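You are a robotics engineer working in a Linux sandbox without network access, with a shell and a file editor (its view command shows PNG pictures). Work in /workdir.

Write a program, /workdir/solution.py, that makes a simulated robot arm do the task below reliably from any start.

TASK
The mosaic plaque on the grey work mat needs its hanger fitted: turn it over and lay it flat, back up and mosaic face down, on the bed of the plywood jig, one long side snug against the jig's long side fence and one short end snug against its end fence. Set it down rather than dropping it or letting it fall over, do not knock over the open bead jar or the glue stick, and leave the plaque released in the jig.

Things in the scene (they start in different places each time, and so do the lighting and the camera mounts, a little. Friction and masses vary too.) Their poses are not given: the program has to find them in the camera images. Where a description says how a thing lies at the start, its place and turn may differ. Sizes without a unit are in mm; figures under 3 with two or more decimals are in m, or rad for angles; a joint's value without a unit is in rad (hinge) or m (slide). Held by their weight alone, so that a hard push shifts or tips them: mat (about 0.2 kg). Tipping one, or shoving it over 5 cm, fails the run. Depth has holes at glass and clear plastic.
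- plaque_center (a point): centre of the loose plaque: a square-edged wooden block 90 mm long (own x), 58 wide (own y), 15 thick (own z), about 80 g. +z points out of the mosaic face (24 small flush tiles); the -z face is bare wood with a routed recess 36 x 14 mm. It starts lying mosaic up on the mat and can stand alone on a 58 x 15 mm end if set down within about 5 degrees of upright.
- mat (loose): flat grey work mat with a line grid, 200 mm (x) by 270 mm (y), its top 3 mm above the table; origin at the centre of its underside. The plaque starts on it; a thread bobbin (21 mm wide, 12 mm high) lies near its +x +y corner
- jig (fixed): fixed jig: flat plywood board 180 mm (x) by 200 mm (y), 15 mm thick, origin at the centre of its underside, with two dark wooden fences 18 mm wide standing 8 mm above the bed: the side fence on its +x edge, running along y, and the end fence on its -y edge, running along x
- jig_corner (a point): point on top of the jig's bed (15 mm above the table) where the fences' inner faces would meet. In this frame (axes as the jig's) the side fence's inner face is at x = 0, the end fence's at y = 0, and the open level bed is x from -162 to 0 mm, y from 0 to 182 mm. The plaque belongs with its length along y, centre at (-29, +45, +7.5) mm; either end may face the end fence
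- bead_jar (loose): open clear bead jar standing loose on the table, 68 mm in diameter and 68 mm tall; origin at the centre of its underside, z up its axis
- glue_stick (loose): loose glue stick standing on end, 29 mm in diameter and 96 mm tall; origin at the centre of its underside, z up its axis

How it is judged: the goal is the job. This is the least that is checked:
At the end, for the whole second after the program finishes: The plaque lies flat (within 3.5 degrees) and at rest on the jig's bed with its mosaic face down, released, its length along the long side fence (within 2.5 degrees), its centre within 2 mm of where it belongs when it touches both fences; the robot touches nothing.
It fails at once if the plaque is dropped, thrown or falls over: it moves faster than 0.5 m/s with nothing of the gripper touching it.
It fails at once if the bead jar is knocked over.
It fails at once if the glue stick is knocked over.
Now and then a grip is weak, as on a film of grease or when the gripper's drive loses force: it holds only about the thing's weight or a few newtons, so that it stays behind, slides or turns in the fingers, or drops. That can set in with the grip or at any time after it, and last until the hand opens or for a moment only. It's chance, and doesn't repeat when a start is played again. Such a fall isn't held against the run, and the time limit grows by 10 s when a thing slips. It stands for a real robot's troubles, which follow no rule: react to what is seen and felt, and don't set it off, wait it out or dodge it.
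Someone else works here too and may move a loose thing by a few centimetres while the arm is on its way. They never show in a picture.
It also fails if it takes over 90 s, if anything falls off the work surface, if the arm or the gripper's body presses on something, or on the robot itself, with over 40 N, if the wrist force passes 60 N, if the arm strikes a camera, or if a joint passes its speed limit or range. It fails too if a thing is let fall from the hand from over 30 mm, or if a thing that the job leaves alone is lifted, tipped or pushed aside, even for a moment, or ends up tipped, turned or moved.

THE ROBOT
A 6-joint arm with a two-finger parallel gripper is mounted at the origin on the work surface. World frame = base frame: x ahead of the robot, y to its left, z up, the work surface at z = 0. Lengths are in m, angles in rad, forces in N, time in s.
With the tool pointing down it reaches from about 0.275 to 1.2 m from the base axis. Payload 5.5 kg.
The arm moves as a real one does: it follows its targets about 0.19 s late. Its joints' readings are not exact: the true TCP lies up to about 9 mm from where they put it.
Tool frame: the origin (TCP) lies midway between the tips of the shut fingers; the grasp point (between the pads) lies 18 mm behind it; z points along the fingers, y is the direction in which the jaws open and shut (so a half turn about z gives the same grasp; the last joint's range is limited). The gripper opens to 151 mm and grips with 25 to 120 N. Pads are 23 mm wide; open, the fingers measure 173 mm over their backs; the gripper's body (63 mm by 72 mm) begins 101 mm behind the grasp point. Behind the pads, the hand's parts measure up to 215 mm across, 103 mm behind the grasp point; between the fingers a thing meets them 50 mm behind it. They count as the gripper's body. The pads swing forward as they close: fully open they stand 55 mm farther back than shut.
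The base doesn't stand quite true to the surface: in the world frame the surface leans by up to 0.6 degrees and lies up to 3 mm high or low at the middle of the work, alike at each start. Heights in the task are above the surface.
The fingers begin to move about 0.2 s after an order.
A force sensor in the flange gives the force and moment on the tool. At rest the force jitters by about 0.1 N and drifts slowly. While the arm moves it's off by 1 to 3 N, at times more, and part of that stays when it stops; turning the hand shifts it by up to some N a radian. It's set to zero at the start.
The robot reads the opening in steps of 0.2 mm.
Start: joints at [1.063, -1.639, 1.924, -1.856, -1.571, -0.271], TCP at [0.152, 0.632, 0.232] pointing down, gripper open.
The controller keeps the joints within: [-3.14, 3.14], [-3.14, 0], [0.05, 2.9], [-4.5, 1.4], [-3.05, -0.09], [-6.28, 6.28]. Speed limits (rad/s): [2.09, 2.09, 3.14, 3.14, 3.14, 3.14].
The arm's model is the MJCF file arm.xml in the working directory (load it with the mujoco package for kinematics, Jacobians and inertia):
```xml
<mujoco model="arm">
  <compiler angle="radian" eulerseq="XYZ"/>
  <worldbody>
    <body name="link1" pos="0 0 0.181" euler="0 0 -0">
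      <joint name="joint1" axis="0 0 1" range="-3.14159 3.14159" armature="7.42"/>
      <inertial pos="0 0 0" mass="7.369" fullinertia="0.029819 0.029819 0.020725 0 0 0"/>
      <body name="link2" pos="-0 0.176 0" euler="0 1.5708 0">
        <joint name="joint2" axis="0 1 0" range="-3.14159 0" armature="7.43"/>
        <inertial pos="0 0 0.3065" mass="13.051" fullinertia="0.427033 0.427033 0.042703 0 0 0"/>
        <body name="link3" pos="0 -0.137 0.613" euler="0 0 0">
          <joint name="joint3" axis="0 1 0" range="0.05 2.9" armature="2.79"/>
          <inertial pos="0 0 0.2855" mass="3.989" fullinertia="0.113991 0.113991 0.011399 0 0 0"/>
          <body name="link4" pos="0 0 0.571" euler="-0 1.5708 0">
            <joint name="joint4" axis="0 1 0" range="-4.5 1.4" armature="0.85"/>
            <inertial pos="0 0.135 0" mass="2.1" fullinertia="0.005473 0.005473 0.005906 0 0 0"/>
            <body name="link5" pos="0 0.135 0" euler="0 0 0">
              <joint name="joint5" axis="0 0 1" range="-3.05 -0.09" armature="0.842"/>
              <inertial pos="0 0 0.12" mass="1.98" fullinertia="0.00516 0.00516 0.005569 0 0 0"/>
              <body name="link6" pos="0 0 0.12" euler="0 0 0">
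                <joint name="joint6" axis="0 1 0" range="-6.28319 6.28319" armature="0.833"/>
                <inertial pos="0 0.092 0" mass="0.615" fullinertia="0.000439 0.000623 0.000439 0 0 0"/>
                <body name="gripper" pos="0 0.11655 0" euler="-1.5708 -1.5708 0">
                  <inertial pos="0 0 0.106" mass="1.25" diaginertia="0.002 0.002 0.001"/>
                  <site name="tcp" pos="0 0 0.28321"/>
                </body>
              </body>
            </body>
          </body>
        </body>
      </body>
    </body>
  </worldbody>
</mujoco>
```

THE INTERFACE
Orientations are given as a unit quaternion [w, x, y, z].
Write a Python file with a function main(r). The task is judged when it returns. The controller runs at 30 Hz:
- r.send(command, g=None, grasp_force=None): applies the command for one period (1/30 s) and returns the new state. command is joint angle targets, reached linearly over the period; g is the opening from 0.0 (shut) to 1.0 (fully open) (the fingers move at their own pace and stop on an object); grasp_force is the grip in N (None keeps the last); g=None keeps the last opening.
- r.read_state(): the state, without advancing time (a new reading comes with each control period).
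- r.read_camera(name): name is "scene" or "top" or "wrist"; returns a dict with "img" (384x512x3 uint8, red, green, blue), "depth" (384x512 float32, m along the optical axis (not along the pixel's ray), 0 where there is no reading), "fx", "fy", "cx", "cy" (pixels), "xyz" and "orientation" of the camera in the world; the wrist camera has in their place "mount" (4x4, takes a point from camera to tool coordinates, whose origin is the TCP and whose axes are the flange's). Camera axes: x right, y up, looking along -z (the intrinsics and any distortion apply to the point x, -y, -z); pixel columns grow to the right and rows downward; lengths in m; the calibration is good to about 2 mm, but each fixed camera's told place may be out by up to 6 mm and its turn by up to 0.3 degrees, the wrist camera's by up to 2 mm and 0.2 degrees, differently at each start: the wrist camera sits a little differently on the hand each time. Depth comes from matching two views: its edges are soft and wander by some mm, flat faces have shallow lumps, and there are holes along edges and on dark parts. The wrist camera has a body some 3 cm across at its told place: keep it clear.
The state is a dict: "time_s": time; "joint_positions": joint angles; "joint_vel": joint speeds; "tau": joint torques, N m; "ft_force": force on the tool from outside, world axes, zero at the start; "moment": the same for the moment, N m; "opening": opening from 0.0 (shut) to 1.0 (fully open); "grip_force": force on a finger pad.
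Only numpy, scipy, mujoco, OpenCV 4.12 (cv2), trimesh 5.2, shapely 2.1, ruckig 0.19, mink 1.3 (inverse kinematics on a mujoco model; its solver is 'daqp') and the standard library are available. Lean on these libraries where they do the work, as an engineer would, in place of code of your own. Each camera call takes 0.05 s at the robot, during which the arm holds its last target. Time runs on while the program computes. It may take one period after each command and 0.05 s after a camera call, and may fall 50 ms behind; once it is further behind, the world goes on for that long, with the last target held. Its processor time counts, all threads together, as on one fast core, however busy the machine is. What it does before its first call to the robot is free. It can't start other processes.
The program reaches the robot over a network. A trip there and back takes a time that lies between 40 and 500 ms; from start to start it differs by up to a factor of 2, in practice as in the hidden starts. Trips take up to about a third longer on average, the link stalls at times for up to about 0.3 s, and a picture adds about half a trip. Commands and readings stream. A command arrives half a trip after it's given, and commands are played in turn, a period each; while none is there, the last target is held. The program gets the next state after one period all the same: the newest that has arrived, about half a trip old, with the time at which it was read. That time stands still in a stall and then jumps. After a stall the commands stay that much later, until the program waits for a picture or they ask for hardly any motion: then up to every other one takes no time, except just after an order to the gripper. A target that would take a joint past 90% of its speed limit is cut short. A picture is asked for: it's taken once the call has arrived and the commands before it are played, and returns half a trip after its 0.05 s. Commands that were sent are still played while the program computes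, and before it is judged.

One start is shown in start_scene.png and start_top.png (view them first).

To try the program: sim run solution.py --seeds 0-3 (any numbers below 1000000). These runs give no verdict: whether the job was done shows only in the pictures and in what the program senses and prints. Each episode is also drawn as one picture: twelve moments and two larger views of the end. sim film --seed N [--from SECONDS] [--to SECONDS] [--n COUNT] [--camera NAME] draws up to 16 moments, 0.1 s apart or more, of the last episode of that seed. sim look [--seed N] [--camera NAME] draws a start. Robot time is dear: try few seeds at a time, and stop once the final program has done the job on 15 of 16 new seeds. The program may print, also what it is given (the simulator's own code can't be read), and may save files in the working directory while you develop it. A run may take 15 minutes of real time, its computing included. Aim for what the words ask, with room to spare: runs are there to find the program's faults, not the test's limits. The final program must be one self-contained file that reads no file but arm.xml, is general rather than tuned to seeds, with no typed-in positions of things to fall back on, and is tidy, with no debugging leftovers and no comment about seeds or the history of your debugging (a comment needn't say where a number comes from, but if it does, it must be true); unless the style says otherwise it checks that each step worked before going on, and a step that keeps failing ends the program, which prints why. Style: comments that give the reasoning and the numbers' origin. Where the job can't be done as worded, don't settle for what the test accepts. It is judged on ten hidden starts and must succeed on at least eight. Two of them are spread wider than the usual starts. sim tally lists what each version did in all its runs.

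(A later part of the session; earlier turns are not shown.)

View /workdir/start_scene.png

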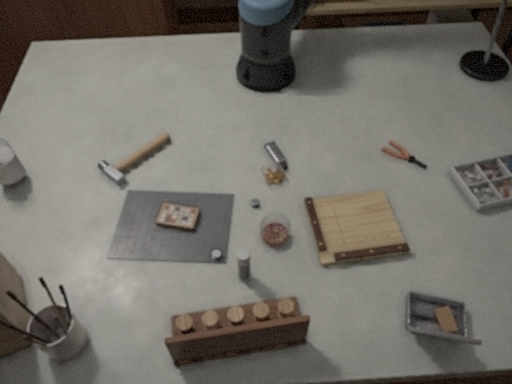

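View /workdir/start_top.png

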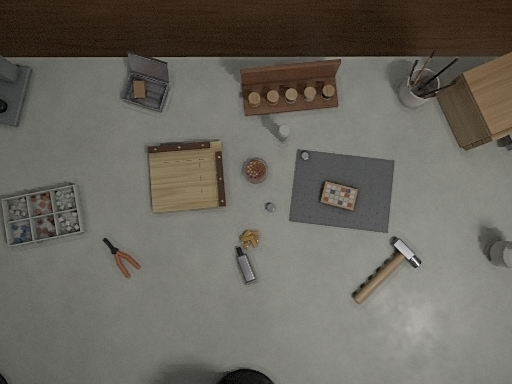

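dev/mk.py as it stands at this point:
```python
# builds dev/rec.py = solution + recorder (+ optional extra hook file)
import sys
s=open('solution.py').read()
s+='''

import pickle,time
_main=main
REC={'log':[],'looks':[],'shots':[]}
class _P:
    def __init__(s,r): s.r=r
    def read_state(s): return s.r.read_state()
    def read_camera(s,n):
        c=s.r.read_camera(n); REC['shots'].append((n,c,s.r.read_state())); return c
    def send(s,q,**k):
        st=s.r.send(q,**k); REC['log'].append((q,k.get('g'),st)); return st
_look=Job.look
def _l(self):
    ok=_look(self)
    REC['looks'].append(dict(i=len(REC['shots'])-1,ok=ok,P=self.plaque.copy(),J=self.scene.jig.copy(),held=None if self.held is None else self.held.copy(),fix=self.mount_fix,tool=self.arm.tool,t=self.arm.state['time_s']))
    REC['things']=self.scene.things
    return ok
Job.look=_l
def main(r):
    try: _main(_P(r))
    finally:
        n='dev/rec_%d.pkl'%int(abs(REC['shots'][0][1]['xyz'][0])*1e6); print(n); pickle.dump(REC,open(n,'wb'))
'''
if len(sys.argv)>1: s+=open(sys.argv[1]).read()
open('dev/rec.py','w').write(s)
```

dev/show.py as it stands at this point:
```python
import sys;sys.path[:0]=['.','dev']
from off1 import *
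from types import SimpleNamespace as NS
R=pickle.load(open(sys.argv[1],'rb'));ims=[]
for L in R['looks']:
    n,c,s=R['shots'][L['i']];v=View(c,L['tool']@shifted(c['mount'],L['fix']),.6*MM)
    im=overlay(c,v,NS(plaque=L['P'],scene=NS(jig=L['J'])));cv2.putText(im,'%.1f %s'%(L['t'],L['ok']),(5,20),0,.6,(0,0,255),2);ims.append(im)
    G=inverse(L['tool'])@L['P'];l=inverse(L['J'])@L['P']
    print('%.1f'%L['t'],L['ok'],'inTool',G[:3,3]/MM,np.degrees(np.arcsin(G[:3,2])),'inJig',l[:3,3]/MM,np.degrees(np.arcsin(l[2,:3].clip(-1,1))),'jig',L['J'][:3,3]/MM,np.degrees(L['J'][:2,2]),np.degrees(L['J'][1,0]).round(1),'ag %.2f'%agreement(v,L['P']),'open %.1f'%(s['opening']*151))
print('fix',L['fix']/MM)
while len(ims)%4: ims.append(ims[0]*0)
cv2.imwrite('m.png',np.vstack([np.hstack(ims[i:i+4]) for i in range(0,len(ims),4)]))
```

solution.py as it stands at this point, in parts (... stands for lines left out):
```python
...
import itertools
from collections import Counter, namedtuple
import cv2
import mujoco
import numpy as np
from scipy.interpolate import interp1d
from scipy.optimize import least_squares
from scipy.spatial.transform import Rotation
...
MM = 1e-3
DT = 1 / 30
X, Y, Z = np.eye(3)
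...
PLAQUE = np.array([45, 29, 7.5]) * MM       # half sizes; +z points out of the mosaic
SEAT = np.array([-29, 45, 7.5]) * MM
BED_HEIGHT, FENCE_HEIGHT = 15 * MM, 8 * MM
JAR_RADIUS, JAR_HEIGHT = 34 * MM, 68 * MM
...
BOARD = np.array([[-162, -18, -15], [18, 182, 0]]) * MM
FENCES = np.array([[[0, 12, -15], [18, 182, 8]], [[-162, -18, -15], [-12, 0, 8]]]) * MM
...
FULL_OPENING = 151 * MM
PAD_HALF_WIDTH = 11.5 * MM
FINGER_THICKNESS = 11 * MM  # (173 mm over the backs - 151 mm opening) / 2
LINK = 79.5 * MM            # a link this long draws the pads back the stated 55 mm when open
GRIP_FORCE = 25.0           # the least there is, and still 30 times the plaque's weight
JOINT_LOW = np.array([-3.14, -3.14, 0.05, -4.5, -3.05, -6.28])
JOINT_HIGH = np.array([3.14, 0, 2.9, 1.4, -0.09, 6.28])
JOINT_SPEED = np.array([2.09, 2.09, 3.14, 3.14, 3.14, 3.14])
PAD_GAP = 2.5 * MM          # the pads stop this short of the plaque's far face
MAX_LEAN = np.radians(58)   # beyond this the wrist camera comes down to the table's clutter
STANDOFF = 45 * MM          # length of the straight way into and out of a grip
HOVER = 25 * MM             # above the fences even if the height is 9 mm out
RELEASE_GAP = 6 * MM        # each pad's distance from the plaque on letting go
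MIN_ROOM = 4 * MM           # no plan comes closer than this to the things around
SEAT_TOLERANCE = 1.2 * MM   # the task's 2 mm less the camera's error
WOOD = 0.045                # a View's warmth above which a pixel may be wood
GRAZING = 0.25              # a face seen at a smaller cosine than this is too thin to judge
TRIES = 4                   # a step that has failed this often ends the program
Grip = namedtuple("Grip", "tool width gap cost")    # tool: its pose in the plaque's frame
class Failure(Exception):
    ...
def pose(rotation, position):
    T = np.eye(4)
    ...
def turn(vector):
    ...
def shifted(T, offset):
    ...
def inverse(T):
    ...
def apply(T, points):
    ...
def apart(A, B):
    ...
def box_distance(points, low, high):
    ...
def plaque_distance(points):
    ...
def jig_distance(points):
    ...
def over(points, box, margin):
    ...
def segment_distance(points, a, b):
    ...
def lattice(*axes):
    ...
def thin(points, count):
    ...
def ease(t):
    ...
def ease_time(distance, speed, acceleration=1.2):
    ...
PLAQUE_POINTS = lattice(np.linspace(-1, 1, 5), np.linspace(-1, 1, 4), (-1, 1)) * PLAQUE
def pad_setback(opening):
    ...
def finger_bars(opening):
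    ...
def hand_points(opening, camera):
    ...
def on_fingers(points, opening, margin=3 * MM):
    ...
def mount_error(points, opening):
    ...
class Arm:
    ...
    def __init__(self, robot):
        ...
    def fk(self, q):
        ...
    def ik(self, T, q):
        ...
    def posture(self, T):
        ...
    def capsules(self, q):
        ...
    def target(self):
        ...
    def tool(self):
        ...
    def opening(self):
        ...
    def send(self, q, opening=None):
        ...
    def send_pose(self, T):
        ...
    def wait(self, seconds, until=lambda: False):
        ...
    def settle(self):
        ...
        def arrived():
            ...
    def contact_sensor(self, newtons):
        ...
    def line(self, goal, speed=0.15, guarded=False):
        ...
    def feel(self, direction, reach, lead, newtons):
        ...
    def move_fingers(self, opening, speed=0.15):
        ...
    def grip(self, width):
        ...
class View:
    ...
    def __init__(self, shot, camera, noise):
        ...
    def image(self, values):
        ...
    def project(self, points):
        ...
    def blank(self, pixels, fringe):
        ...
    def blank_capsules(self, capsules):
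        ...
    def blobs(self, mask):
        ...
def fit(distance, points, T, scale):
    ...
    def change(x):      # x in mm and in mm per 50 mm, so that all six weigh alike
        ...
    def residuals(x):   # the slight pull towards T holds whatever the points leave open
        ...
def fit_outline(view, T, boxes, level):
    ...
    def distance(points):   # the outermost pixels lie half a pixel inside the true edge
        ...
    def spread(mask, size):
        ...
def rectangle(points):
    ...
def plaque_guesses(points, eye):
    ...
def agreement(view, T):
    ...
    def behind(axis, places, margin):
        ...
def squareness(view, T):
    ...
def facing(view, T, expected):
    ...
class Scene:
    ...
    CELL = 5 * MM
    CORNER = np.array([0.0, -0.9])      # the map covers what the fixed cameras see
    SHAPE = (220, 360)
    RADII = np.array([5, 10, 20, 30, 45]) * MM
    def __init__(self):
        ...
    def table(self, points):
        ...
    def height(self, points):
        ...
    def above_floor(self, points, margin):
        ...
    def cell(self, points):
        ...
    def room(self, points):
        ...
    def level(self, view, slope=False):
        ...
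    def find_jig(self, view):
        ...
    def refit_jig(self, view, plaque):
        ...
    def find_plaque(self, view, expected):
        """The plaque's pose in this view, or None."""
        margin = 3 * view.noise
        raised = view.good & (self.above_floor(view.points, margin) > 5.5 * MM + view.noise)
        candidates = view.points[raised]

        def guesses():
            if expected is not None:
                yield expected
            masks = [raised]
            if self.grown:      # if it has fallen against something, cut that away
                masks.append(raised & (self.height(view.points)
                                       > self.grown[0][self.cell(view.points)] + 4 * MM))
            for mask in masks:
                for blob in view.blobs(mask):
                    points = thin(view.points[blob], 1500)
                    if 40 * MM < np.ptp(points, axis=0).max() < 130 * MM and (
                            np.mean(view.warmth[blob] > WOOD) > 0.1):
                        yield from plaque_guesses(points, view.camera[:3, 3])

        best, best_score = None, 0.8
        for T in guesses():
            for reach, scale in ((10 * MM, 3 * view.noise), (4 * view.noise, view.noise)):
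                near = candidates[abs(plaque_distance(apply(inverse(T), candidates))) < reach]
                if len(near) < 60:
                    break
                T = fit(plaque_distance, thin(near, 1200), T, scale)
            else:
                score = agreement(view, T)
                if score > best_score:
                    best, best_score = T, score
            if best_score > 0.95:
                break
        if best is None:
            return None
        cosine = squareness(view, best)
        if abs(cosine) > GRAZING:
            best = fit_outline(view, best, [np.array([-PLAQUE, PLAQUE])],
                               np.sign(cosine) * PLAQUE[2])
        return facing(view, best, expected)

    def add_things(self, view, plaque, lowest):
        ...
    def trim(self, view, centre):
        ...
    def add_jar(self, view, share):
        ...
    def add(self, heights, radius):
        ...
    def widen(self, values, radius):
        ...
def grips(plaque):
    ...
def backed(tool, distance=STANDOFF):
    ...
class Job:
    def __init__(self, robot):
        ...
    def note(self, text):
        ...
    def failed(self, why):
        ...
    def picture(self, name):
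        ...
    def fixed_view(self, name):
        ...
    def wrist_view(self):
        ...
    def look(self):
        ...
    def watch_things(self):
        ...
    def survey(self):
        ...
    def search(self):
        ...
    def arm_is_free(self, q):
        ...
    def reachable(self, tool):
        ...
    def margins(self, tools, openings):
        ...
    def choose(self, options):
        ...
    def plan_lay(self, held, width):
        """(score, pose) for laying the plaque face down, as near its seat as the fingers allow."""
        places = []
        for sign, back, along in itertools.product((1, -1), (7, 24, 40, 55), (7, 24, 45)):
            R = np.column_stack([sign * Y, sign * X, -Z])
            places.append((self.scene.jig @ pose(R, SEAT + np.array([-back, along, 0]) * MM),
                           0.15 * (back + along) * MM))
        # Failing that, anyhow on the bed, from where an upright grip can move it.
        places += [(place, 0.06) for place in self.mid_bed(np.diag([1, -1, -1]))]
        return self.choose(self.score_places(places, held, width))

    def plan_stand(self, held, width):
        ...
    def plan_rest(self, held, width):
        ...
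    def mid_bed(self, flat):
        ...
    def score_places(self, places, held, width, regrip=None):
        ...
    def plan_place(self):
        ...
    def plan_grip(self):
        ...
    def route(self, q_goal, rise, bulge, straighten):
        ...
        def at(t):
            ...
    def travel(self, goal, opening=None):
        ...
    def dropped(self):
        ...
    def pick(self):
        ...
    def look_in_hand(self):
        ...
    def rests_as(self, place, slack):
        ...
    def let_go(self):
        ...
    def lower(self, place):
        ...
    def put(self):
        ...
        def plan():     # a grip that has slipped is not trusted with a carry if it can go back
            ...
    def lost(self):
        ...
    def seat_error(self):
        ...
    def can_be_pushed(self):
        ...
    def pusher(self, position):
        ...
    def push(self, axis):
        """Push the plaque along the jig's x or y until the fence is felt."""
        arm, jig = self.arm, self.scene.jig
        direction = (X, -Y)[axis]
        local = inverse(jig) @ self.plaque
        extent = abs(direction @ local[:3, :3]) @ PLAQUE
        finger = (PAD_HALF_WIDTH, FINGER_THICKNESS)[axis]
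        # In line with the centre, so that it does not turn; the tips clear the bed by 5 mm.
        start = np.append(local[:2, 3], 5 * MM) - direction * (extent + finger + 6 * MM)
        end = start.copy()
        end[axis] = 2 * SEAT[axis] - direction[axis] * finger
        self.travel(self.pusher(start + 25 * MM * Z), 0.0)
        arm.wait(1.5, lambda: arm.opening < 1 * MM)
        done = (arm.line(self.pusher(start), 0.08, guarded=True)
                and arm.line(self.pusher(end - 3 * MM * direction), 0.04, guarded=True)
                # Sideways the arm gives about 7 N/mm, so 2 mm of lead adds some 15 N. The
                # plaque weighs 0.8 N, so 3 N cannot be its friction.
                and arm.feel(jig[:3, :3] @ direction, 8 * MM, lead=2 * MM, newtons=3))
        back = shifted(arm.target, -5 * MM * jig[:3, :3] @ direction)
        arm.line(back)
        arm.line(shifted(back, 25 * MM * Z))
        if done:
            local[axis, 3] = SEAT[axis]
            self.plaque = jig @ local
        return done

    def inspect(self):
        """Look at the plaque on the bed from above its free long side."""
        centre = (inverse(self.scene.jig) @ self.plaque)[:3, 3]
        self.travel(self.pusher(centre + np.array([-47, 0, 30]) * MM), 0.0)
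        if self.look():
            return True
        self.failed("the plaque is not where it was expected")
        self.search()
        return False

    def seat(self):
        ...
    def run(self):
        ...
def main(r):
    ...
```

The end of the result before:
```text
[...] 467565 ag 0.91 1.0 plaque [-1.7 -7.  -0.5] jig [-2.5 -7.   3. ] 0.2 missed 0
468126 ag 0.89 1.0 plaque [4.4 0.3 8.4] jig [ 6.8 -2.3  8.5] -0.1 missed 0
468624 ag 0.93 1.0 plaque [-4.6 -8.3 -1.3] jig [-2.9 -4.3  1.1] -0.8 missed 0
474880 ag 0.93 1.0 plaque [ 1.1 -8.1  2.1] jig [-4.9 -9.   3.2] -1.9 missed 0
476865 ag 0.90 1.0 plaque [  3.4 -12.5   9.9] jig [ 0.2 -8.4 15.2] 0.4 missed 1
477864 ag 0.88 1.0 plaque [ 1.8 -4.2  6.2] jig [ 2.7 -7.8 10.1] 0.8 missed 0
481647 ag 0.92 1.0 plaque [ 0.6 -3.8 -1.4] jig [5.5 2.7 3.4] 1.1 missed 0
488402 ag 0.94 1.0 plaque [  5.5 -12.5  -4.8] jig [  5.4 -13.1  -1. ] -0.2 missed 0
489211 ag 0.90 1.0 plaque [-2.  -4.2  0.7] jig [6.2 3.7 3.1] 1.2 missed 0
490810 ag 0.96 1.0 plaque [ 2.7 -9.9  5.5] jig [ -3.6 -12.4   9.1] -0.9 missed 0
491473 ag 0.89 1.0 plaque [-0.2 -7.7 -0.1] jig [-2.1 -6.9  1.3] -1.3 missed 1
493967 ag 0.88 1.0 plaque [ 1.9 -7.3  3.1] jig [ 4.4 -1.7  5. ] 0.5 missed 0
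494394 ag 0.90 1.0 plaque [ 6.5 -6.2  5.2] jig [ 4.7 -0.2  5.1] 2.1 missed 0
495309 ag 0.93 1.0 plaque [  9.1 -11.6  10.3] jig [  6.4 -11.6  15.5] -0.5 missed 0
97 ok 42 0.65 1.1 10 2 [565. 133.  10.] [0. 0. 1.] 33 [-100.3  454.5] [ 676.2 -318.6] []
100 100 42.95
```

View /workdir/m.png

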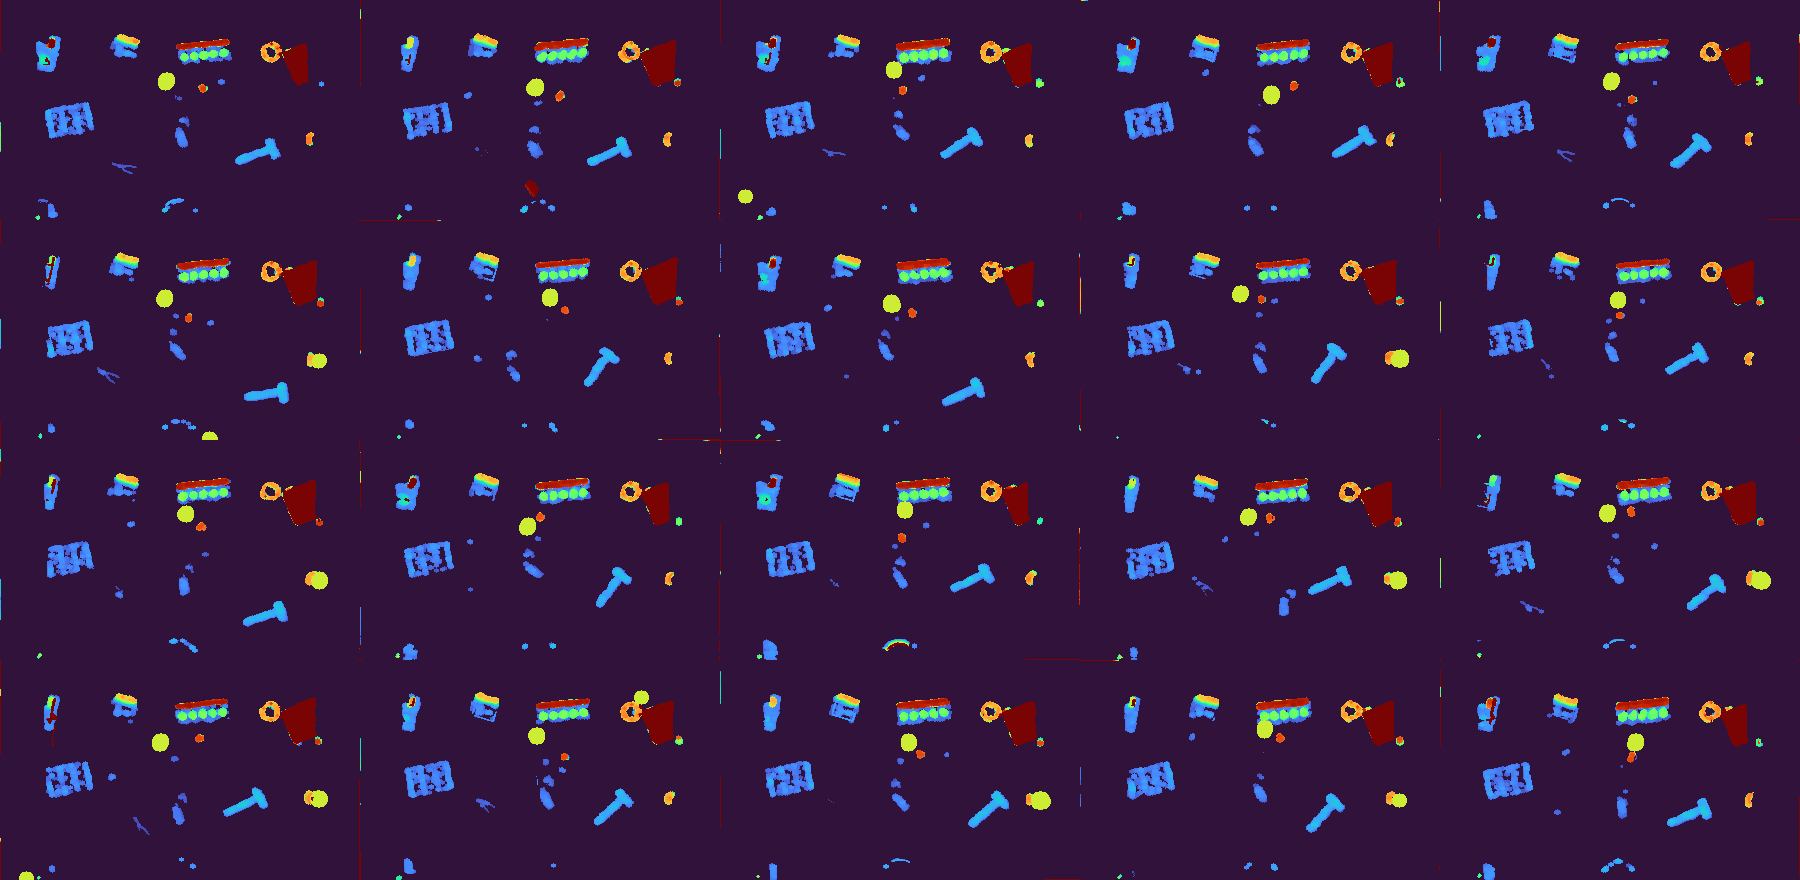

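```bash
cd /workdir; python - <<'E'
s=open('solution.py').read()
s=s.replace("        best, best_score = None, 0.8\n","        best, best_score = None, 0.75       # the true pose measured 0.88 or more\n")
open('solution.py','w').write(s)
E
sim run solution.py --seeds 1000-1003
```

```text
seed 1000: ran (49.92 s, 3.29 s of it while the program computed)
  peaks (forces smoothed over 0.04 s; joint_speed as a share of its limit): {'wrist_N': 13.06, 'joint_speed': 0.65}
  printed:
     17.7 s  set down
     34.7 s  set down
     48.4 s  off its seat by 0.5 and -1.3 mm, turned -0.3 and tilted 0.2 degrees
     48.4 s  done: the plaque lies face down against both fences
seed 1001: ran (48.86 s, 2.93 s of it while the program computed)
  peaks (forces smoothed over 0.04 s; joint_speed as a share of its limit): {'wrist_N': 17.11, 'joint_speed': 0.68}
  printed:
     16.6 s  set down
     32.9 s  set down
     47.4 s  off its seat by 0.6 and -0.8 mm, turned 0.3 and tilted 0.1 degrees
     47.4 s  done: the plaque lies face down against both fences
seed 1002: ran (53.88 s, 2.83 s of it while the program computed)
  peaks (forces smoothed over 0.04 s; joint_speed as a share of its limit): {'wrist_N': 18.75, 'joint_speed': 0.73}
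  printed:
     17.8 s  set down
     35.3 s  set down
     52.4 s  off its seat by 0.3 and -0.1 mm, turned -0.2 and tilted 0.1 degrees
     52.4 s  done: the plaque lies face down against both fences
seed 1003: ran (50.86 s, 2.79 s of it while the program computed)
  peaks (forces smoothed over 0.04 s; joint_speed as a share of its limit): {'wrist_N': 18.29, 'joint_speed': 0.73}
  printed:
     17.3 s  set down
     34.9 s  set down
     49.4 s  off its seat by 0.6 and -0.6 mm, turned 0.3 and tilted 0.2 degrees
     49.4 s  done: the plaque lies face down against both fences
seed 1000 drawn, picture: /workdir/pics/film_38_1000.png
seed 1001 drawn, picture: /workdir/pics/film_38_1001.png
seed 1002 drawn, picture: /workdir/pics/film_38_1002.png
seed 1003 drawn, picture: /workdir/pics/film_38_1003.png
4 run
```

```bash
cd /workdir; sim run solution.py --seeds 1004-1009 | grep -v drawn
```

```bash
cd /workdir; sim film --seed 1001 --from 15 --to 37 --n 16
```

```text
seed 1004: ran (50.69 s, 3.25 s of it while the program computed)
  peaks (forces smoothed over 0.04 s; joint_speed as a share of its limit): {'wrist_N': 18.51, 'joint_speed': 0.72}
  printed:
     17.0 s  set down
     34.8 s  set down
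     49.2 s  off its seat by 0.2 and -0.5 mm, turned -0.3 and tilted 0.1 degrees
     49.2 s  done: the plaque lies face down against both fences
seed 1005: ran (63.43 s, 3.65 s of it while the program computed)
  peaks (forces smoothed over 0.04 s; joint_speed as a share of its limit): {'wrist_N': 35.04, 'joint_speed': 0.73}
  printed:
     17.4 s  set down
     34.7 s  set down
     48.6 s  the plaque is not where it was expected
     61.9 s  off its seat by 0.6 and -0.4 mm, turned 0.1 and tilted 0.1 degrees
     61.9 s  done: the plaque lies face down against both fences
seed 1006: ran (51.53 s, 3.01 s of it while the program computed)
  peaks (forces smoothed over 0.04 s; joint_speed as a share of its limit): {'wrist_N': 17.09, 'joint_speed': 0.72}
  printed:
     17.8 s  set down
     35.5 s  set down
     50.0 s  off its seat by 0.5 and -0.4 mm, turned -0.3 and tilted 0.3 degrees
     50.0 s  done: the plaque lies face down against both fences
seed 1007: ran (48.33 s, 2.67 s of it while the program computed)
  peaks (forces smoothed over 0.04 s; joint_speed as a share of its limit): {'wrist_N': 16.05, 'joint_speed': 0.65}
  printed:
     17.0 s  set down
     32.8 s  set down
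     46.8 s  off its seat by 0.2 and -0.4 mm, turned 0.2 and tilted 0.1 degrees
     46.8 s  done: the plaque lies face down against both fences
seed 1008: ran (56.44 s, 2.91 s of it while the program computed)
  peaks (forces smoothed over 0.04 s; joint_speed as a share of its limit): {'wrist_N': 18.15, 'joint_speed': 0.73}
  printed:
     19.4 s  set down
     38.3 s  set down
     54.9 s  off its seat by 0.8 and -0.3 mm, turned 0.5 and tilted 0.1 degrees
     54.9 s  done: the plaque lies face down against both fences
seed 1009: ran (52.41 s, 2.69 s of it while the program computed)
  peaks (forces smoothed over 0.04 s; joint_speed as a share of its limit): {'wrist_N': 16.57, 'joint_speed': 0.73}
  printed:
     17.5 s  set down
     34.9 s  set down
     50.9 s  off its seat by 0.3 and -0.6 mm, turned -0.2 and tilted 0.4 degrees
     50.9 s  done: the plaque lies face down against both fences
6 run
```

```text
picture: /workdir/pics/part_0_1001.png
```

```bash
cd /workdir; sim film --seed 1005 --from 38 --to 53 --n 16 --camera wrist
```

View /workdir/pics/part_0_1001.png

```text
picture: /workdir/pics/part_1_1005.png
```

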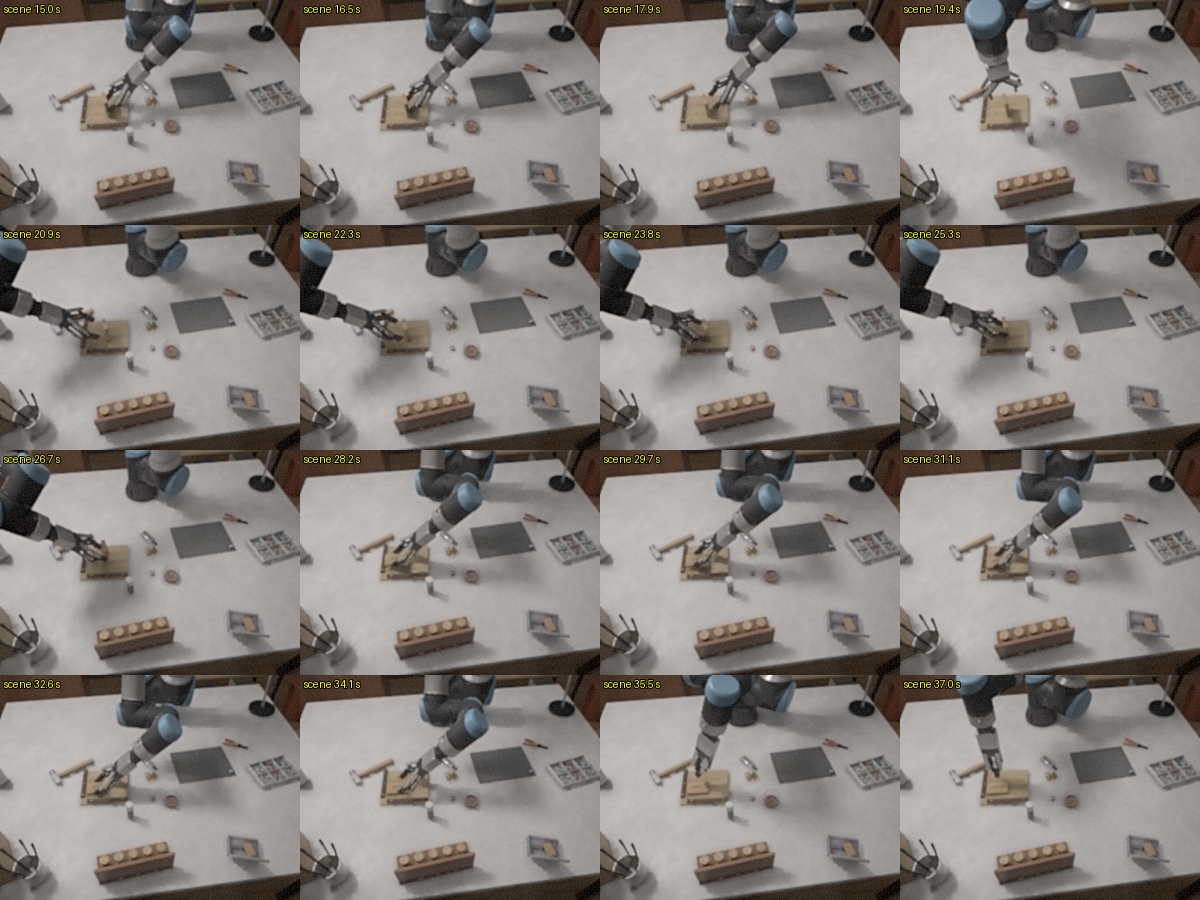

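View /workdir/pics/part_1_1005.png

```bash
cd /workdir; python dev/mk.py; sim run dev/rec.py --seeds 1005
```

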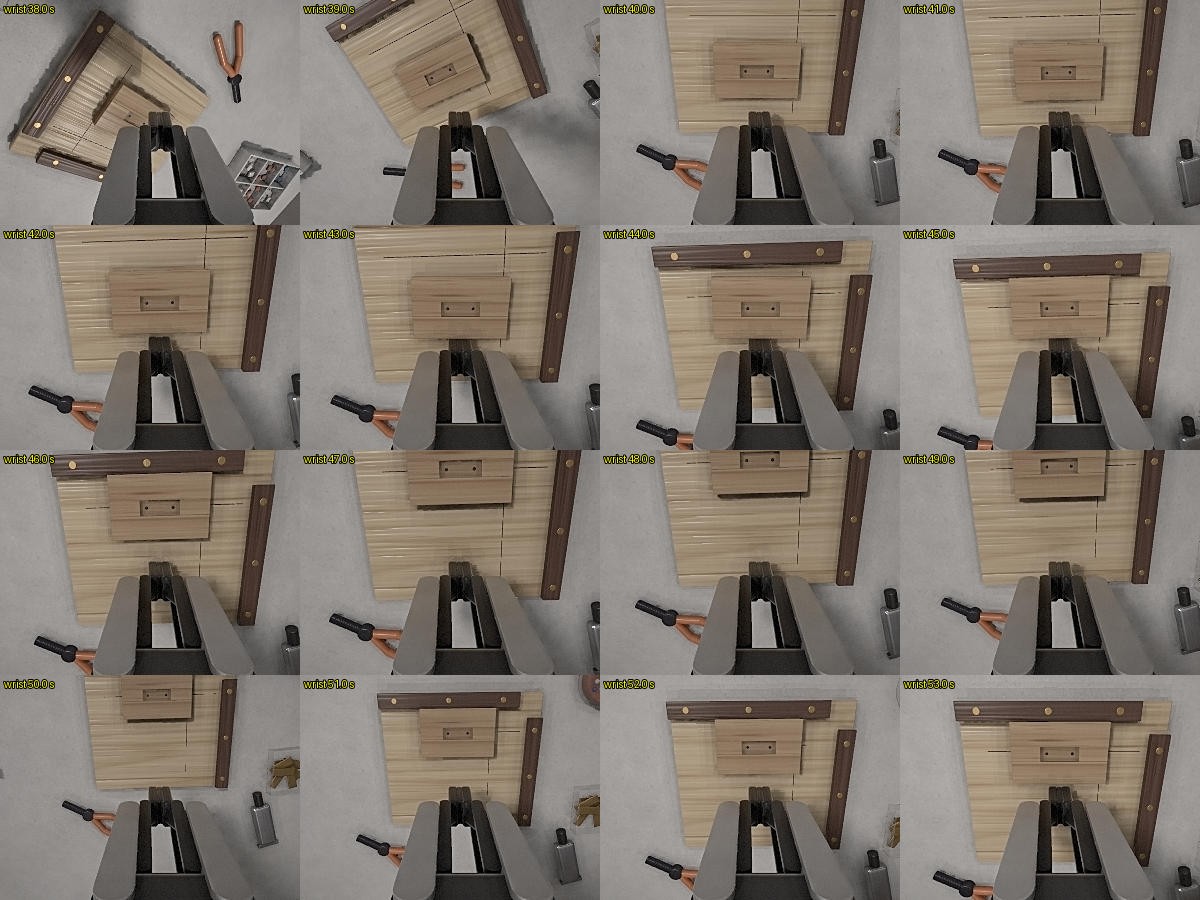

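```text
seed 1005: ran (53.44 s, 2.71 s of it while the program computed)
  peaks (forces smoothed over 0.04 s; joint_speed as a share of its limit): {'wrist_N': 19.74, 'joint_speed': 0.73}
  printed:
     17.3 s  set down
     34.4 s  set down
     51.9 s  off its seat by 0.6 and -0.1 mm, turned 0.2 and tilted 0.1 degrees
     51.9 s  done: the plaque lies face down against both fences
    dev/rec_487436.pkl
seed 1005 drawn, picture: /workdir/pics/film_45_1005.png
1 run
```

```bash
cd /workdir; python dev/show.py dev/rec_487436.pkl
```

View /workdir/m.png

```text
4.9 True inTool [-8.4  8.  30.2] [ 46.9   1.8 -43. ] inJig [-120.1 -259.3    0.8] [ 0.8 -0.2 89.1] jig [579.5 100.5  16. ] [-0.6 -0.5] 0.5 ag 0.98 open 88.0
6.8 True inTool [-7.3  0.1  5.5] [ 45.   -0.2 -45. ] inJig [-120.2 -258.4    0.7] [ 0.8 -0.  89.2] jig [579.5 100.5  16.2] [-0.6 -0.5] 0.5 ag 1.00 open 88.0
9.7 True inTool [-8.5  0.1 -9.3] [ 45.   0. -45.] inJig [-119.7 -258.8   25.6] [ 0.8 -0.  89.2] jig [579.5 100.5  16.1] [-0.6 -0.5] 0.5 ag 1.00 open 56.9
12.6 True inTool [-8.5 -0.3 -9.3] [ 44.9   0.1 -45.1] inJig [-77.2  92.2  67.2] [89.4  0.6  0.2] jig [590.3 102.3  19.6] [-0.8 -0.3] -0.4 ag 0.98 open 56.9
17.3 True inTool [-8.3 -0.2 -9.2] [ 45.  -0. -45.] inJig [-65.1  92.7  45.1] [89.   1.  -0.1] jig [590.9 104.7  19.6] [-0.7 -0.3] -0.2 ag 0.99 open 56.9
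21.0 True inTool [-3.6 -0.8 33.3] [-44.4   0.1  45.6] inJig [-63.3  92.5  45.5] [89.1 -0.9  0.2] jig [588.8  99.4  19.7] [-0.9  0.6] -0.0 ag 0.99 open 88.0
22.9 True inTool [-8.5  0.2  5. ] [-45.  -0.  45.] inJig [-63.8  92.2  45.6] [89.8  0.1  0.1] jig [589.   99.9  19.9] [-0.9  0.5] -0.2 ag 0.99 open 88.0
25.9 True inTool [-7.4 -0.1 -7.9] [-45.    0.1  45. ] inJig [-64.   95.4  69.1] [89.6 -0.4  0.1] jig [589.9  96.8  20.2] [-0.9  0.5] -0.1 ag 1.00 open 56.9
29.6 True inTool [-8.2  0.1 -8.7] [-45.1   0.   44.9] inJig [-83.8  86.4  32.5] [  0.5  -0.  -89.5] jig [590.1  99.2  19.6] [-0.9  0.1] -0.2 ag 0.99 open 56.9
34.4 True inTool [-7.7  0.3 -8.2] [-45.1   0.   44.9] inJig [-83.3  70.8   7.5] [  0.   -0.1 -89.9] jig [590.   98.6  19.3] [-0.8  0.1] 0.0 ag 1.00 open 56.9
40.1 True inTool [47.8 -2.  27.6] [ 0.3 -0.2 89.6] inJig [-85.4  69.5   7.6] [ -0.1  -0.1 -89.9] jig [592.2 101.   22.2] [-1.1  0. ] -0.6 ag 1.00 open 0.0
46.0 True inTool [46.5 -0.1 22.8] [ 0.  -0.2 89.8] inJig [-28.5  69.8   7.6] [ -0.2  -0.1 -89.8] jig [590.5 100.8  21.6] [-1. -0.] -0.3 ag 0.99 open 0.0
51.9 True inTool [46.7  0.1 30.1] [ 0.1 -0.  89.9] inJig [-28.4  44.9   7.5] [ -0.   -0.1 -89.9] jig [589.8 100.7  21.6] [-1.1  0. ] -0.6 ag 1.00 open 0.0
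fix [-1.2  0.3 -0. ]
```

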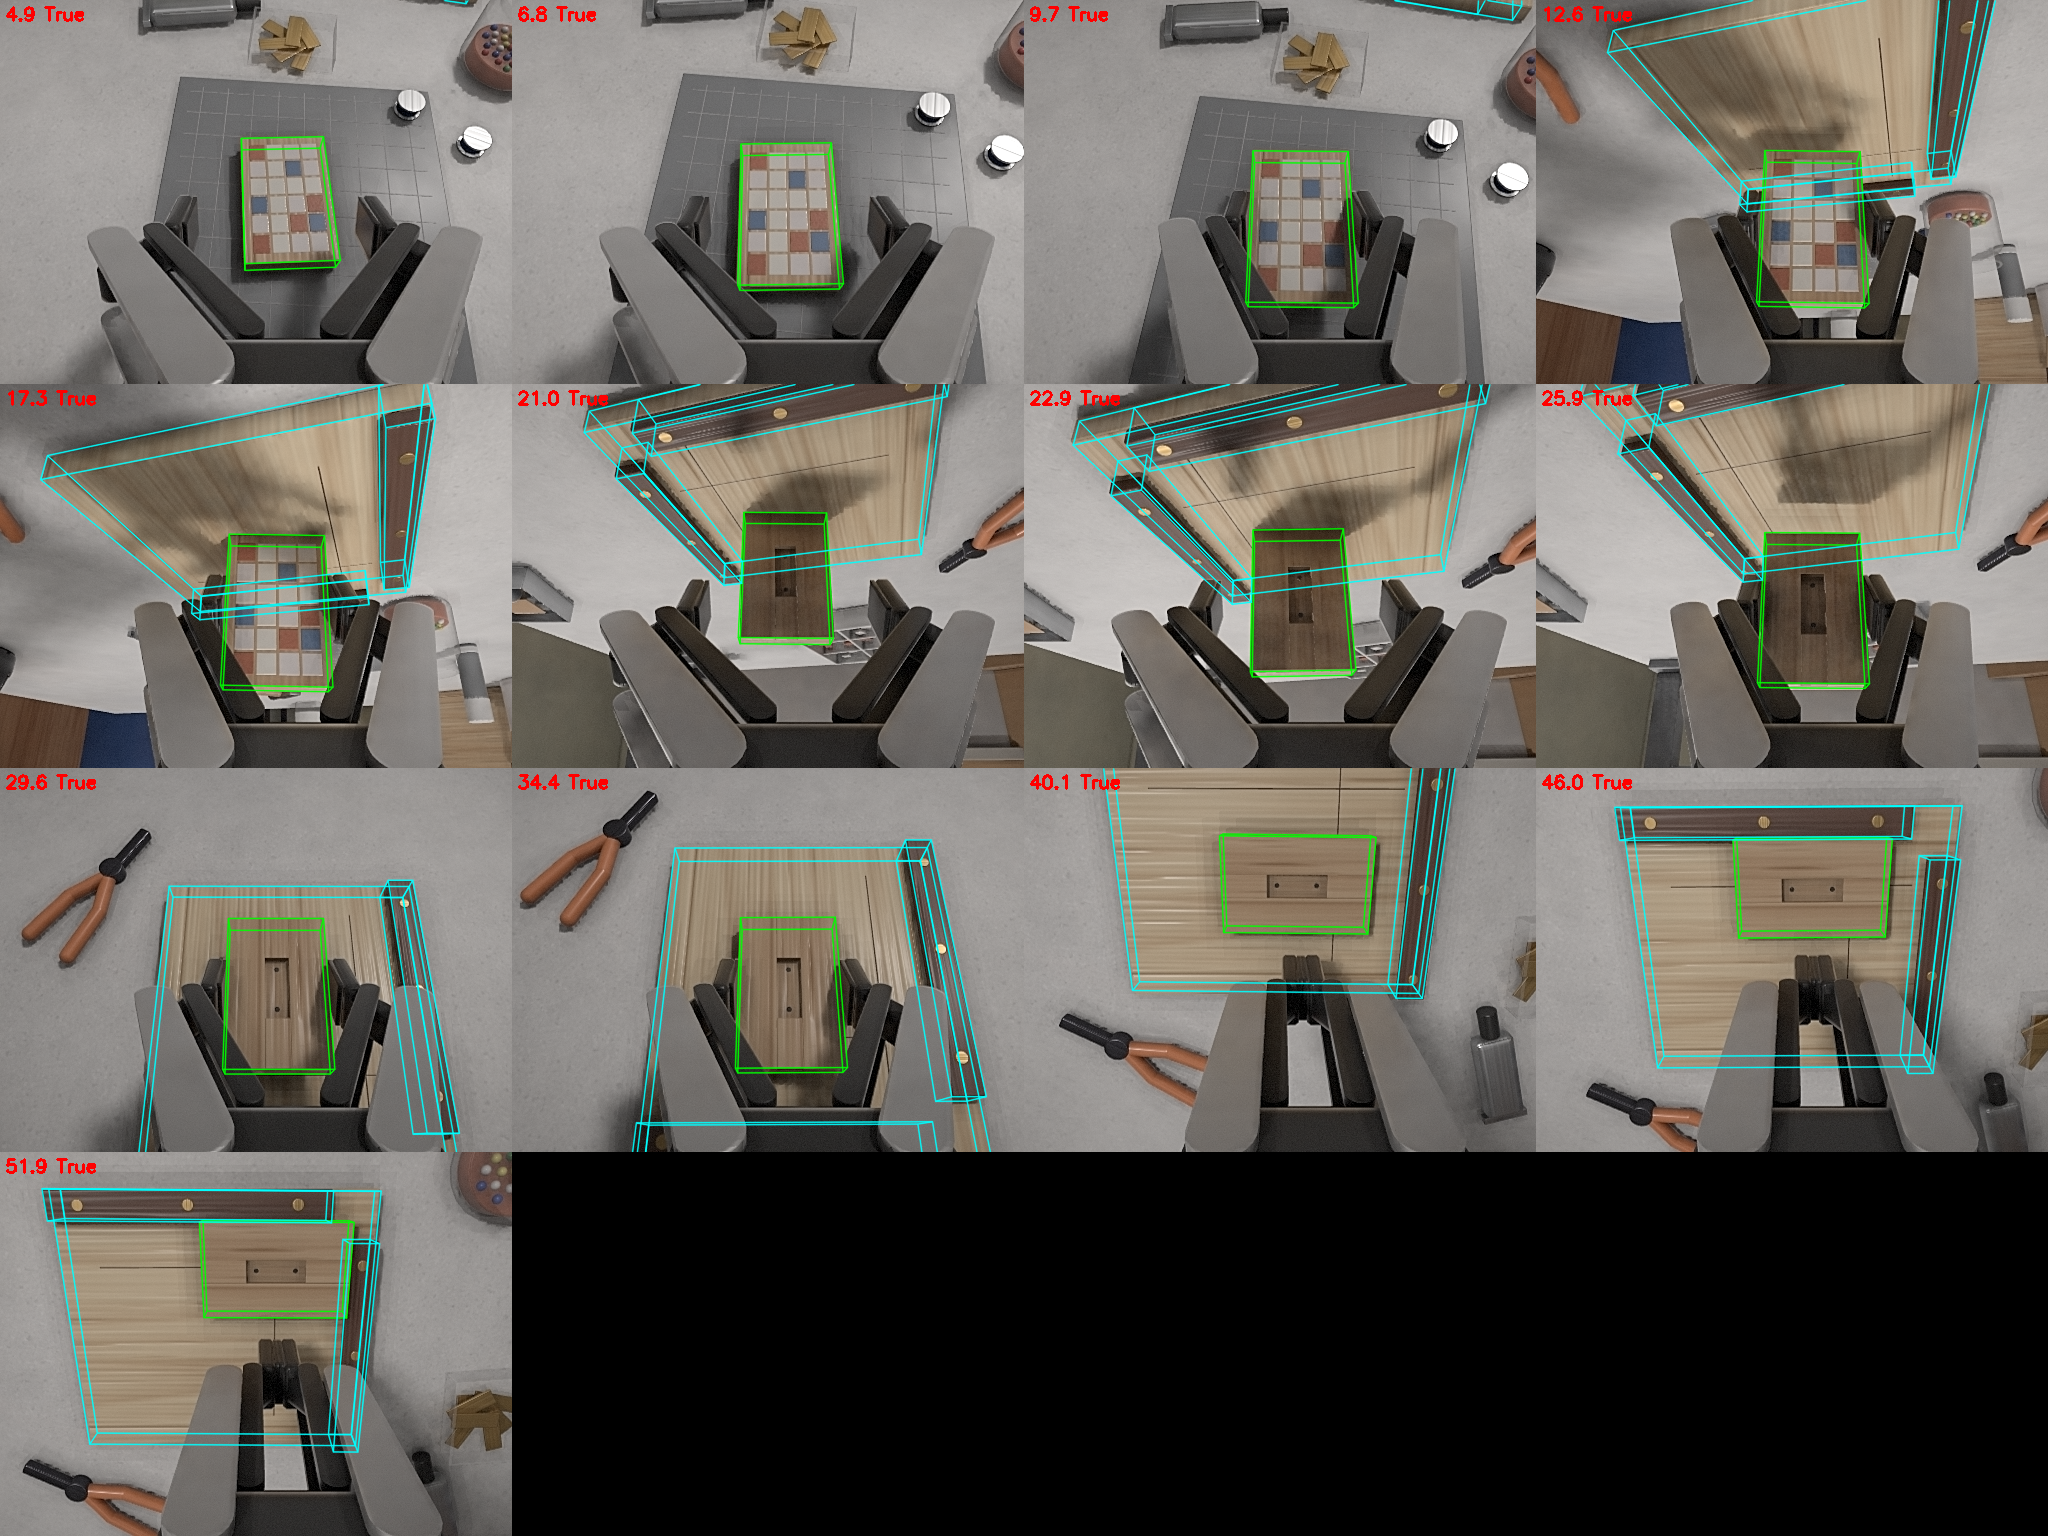

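```bash
cd /workdir; python - <<'E'
s=open('solution.py').read()
def rep(a,b):
    global s
    assert s.count(a)==1,(s.count(a),a);s=s.replace(a,b)
rep('''        """Look at the plaque on the bed from above its free long side."""
        centre = (inverse(self.scene.jig) @ self.plaque)[:3, 3]
        self.travel(self.pusher(centre + np.array([-47, 0, 30]) * MM), 0.0)
''','''        """Look at the plaque on the bed, and at both fences, from above its free long side."""
        spot = (inverse(self.scene.jig) @ self.plaque)[:3, 3] + np.array([-47, 0, 30]) * MM
        # The picture ends some 120 mm ahead of the fingers. To keep the side fence in it the
        # hand may have to go forward, and then up along the camera's sight past the fingertips.
        forward = max(-90 * MM - spot[0], 0)
        self.travel(self.pusher(spot + forward * self.camera * (1, 0, -1) / self.camera[0]), 0.0)
''')
rep("arm.line(self.pusher(end - 3 * MM * direction), 0.04, guarded=True)","arm.line(self.pusher(end - creep * direction), 0.04, guarded=True)")
rep("""        self.travel(self.pusher(start + 25 * MM * Z), 0.0)
""","""        creep = np.clip((end - start) @ direction, 0, 8 * MM)       # the last part, by feel
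        self.travel(self.pusher(start + 25 * MM * Z), 0.0)
""")
rep("arm.feel(jig[:3, :3] @ direction, 8 * MM, lead=2 * MM, newtons=3)","arm.feel(jig[:3, :3] @ direction, creep + 6 * MM, lead=2 * MM, newtons=3)")
rep("(7, 24, 40, 55), (7, 24, 45)","(9, 24, 40, 55), (9, 24, 45)")
open('solution.py','w').write(s)
E
awk 'length>100' solution.py; export OMP_NUM_THREADS=1; python dev/mock.py wide 100; sim run solution.py --seeds 1005 | grep -v drawn
```

```text
97 ok 41 0.65 0.9 10 2 [565. 133.  10.] [0. 0. 1.] 33 [-100.3  454.5] [ 676.2 -318.6] []
100 100 42.78
seed 1005: ran (54.55 s, 2.17 s of it while the program computed)
  peaks (forces smoothed over 0.04 s; joint_speed as a share of its limit): {'wrist_N': 20.18, 'joint_speed': 0.73}
  printed:
     17.2 s  set down
     34.1 s  set down
     53.0 s  off its seat by 0.5 and -0.2 mm, turned 0.1 and tilted 0.2 degrees
     53.0 s  done: the plaque lies face down against both fences
1 run
```

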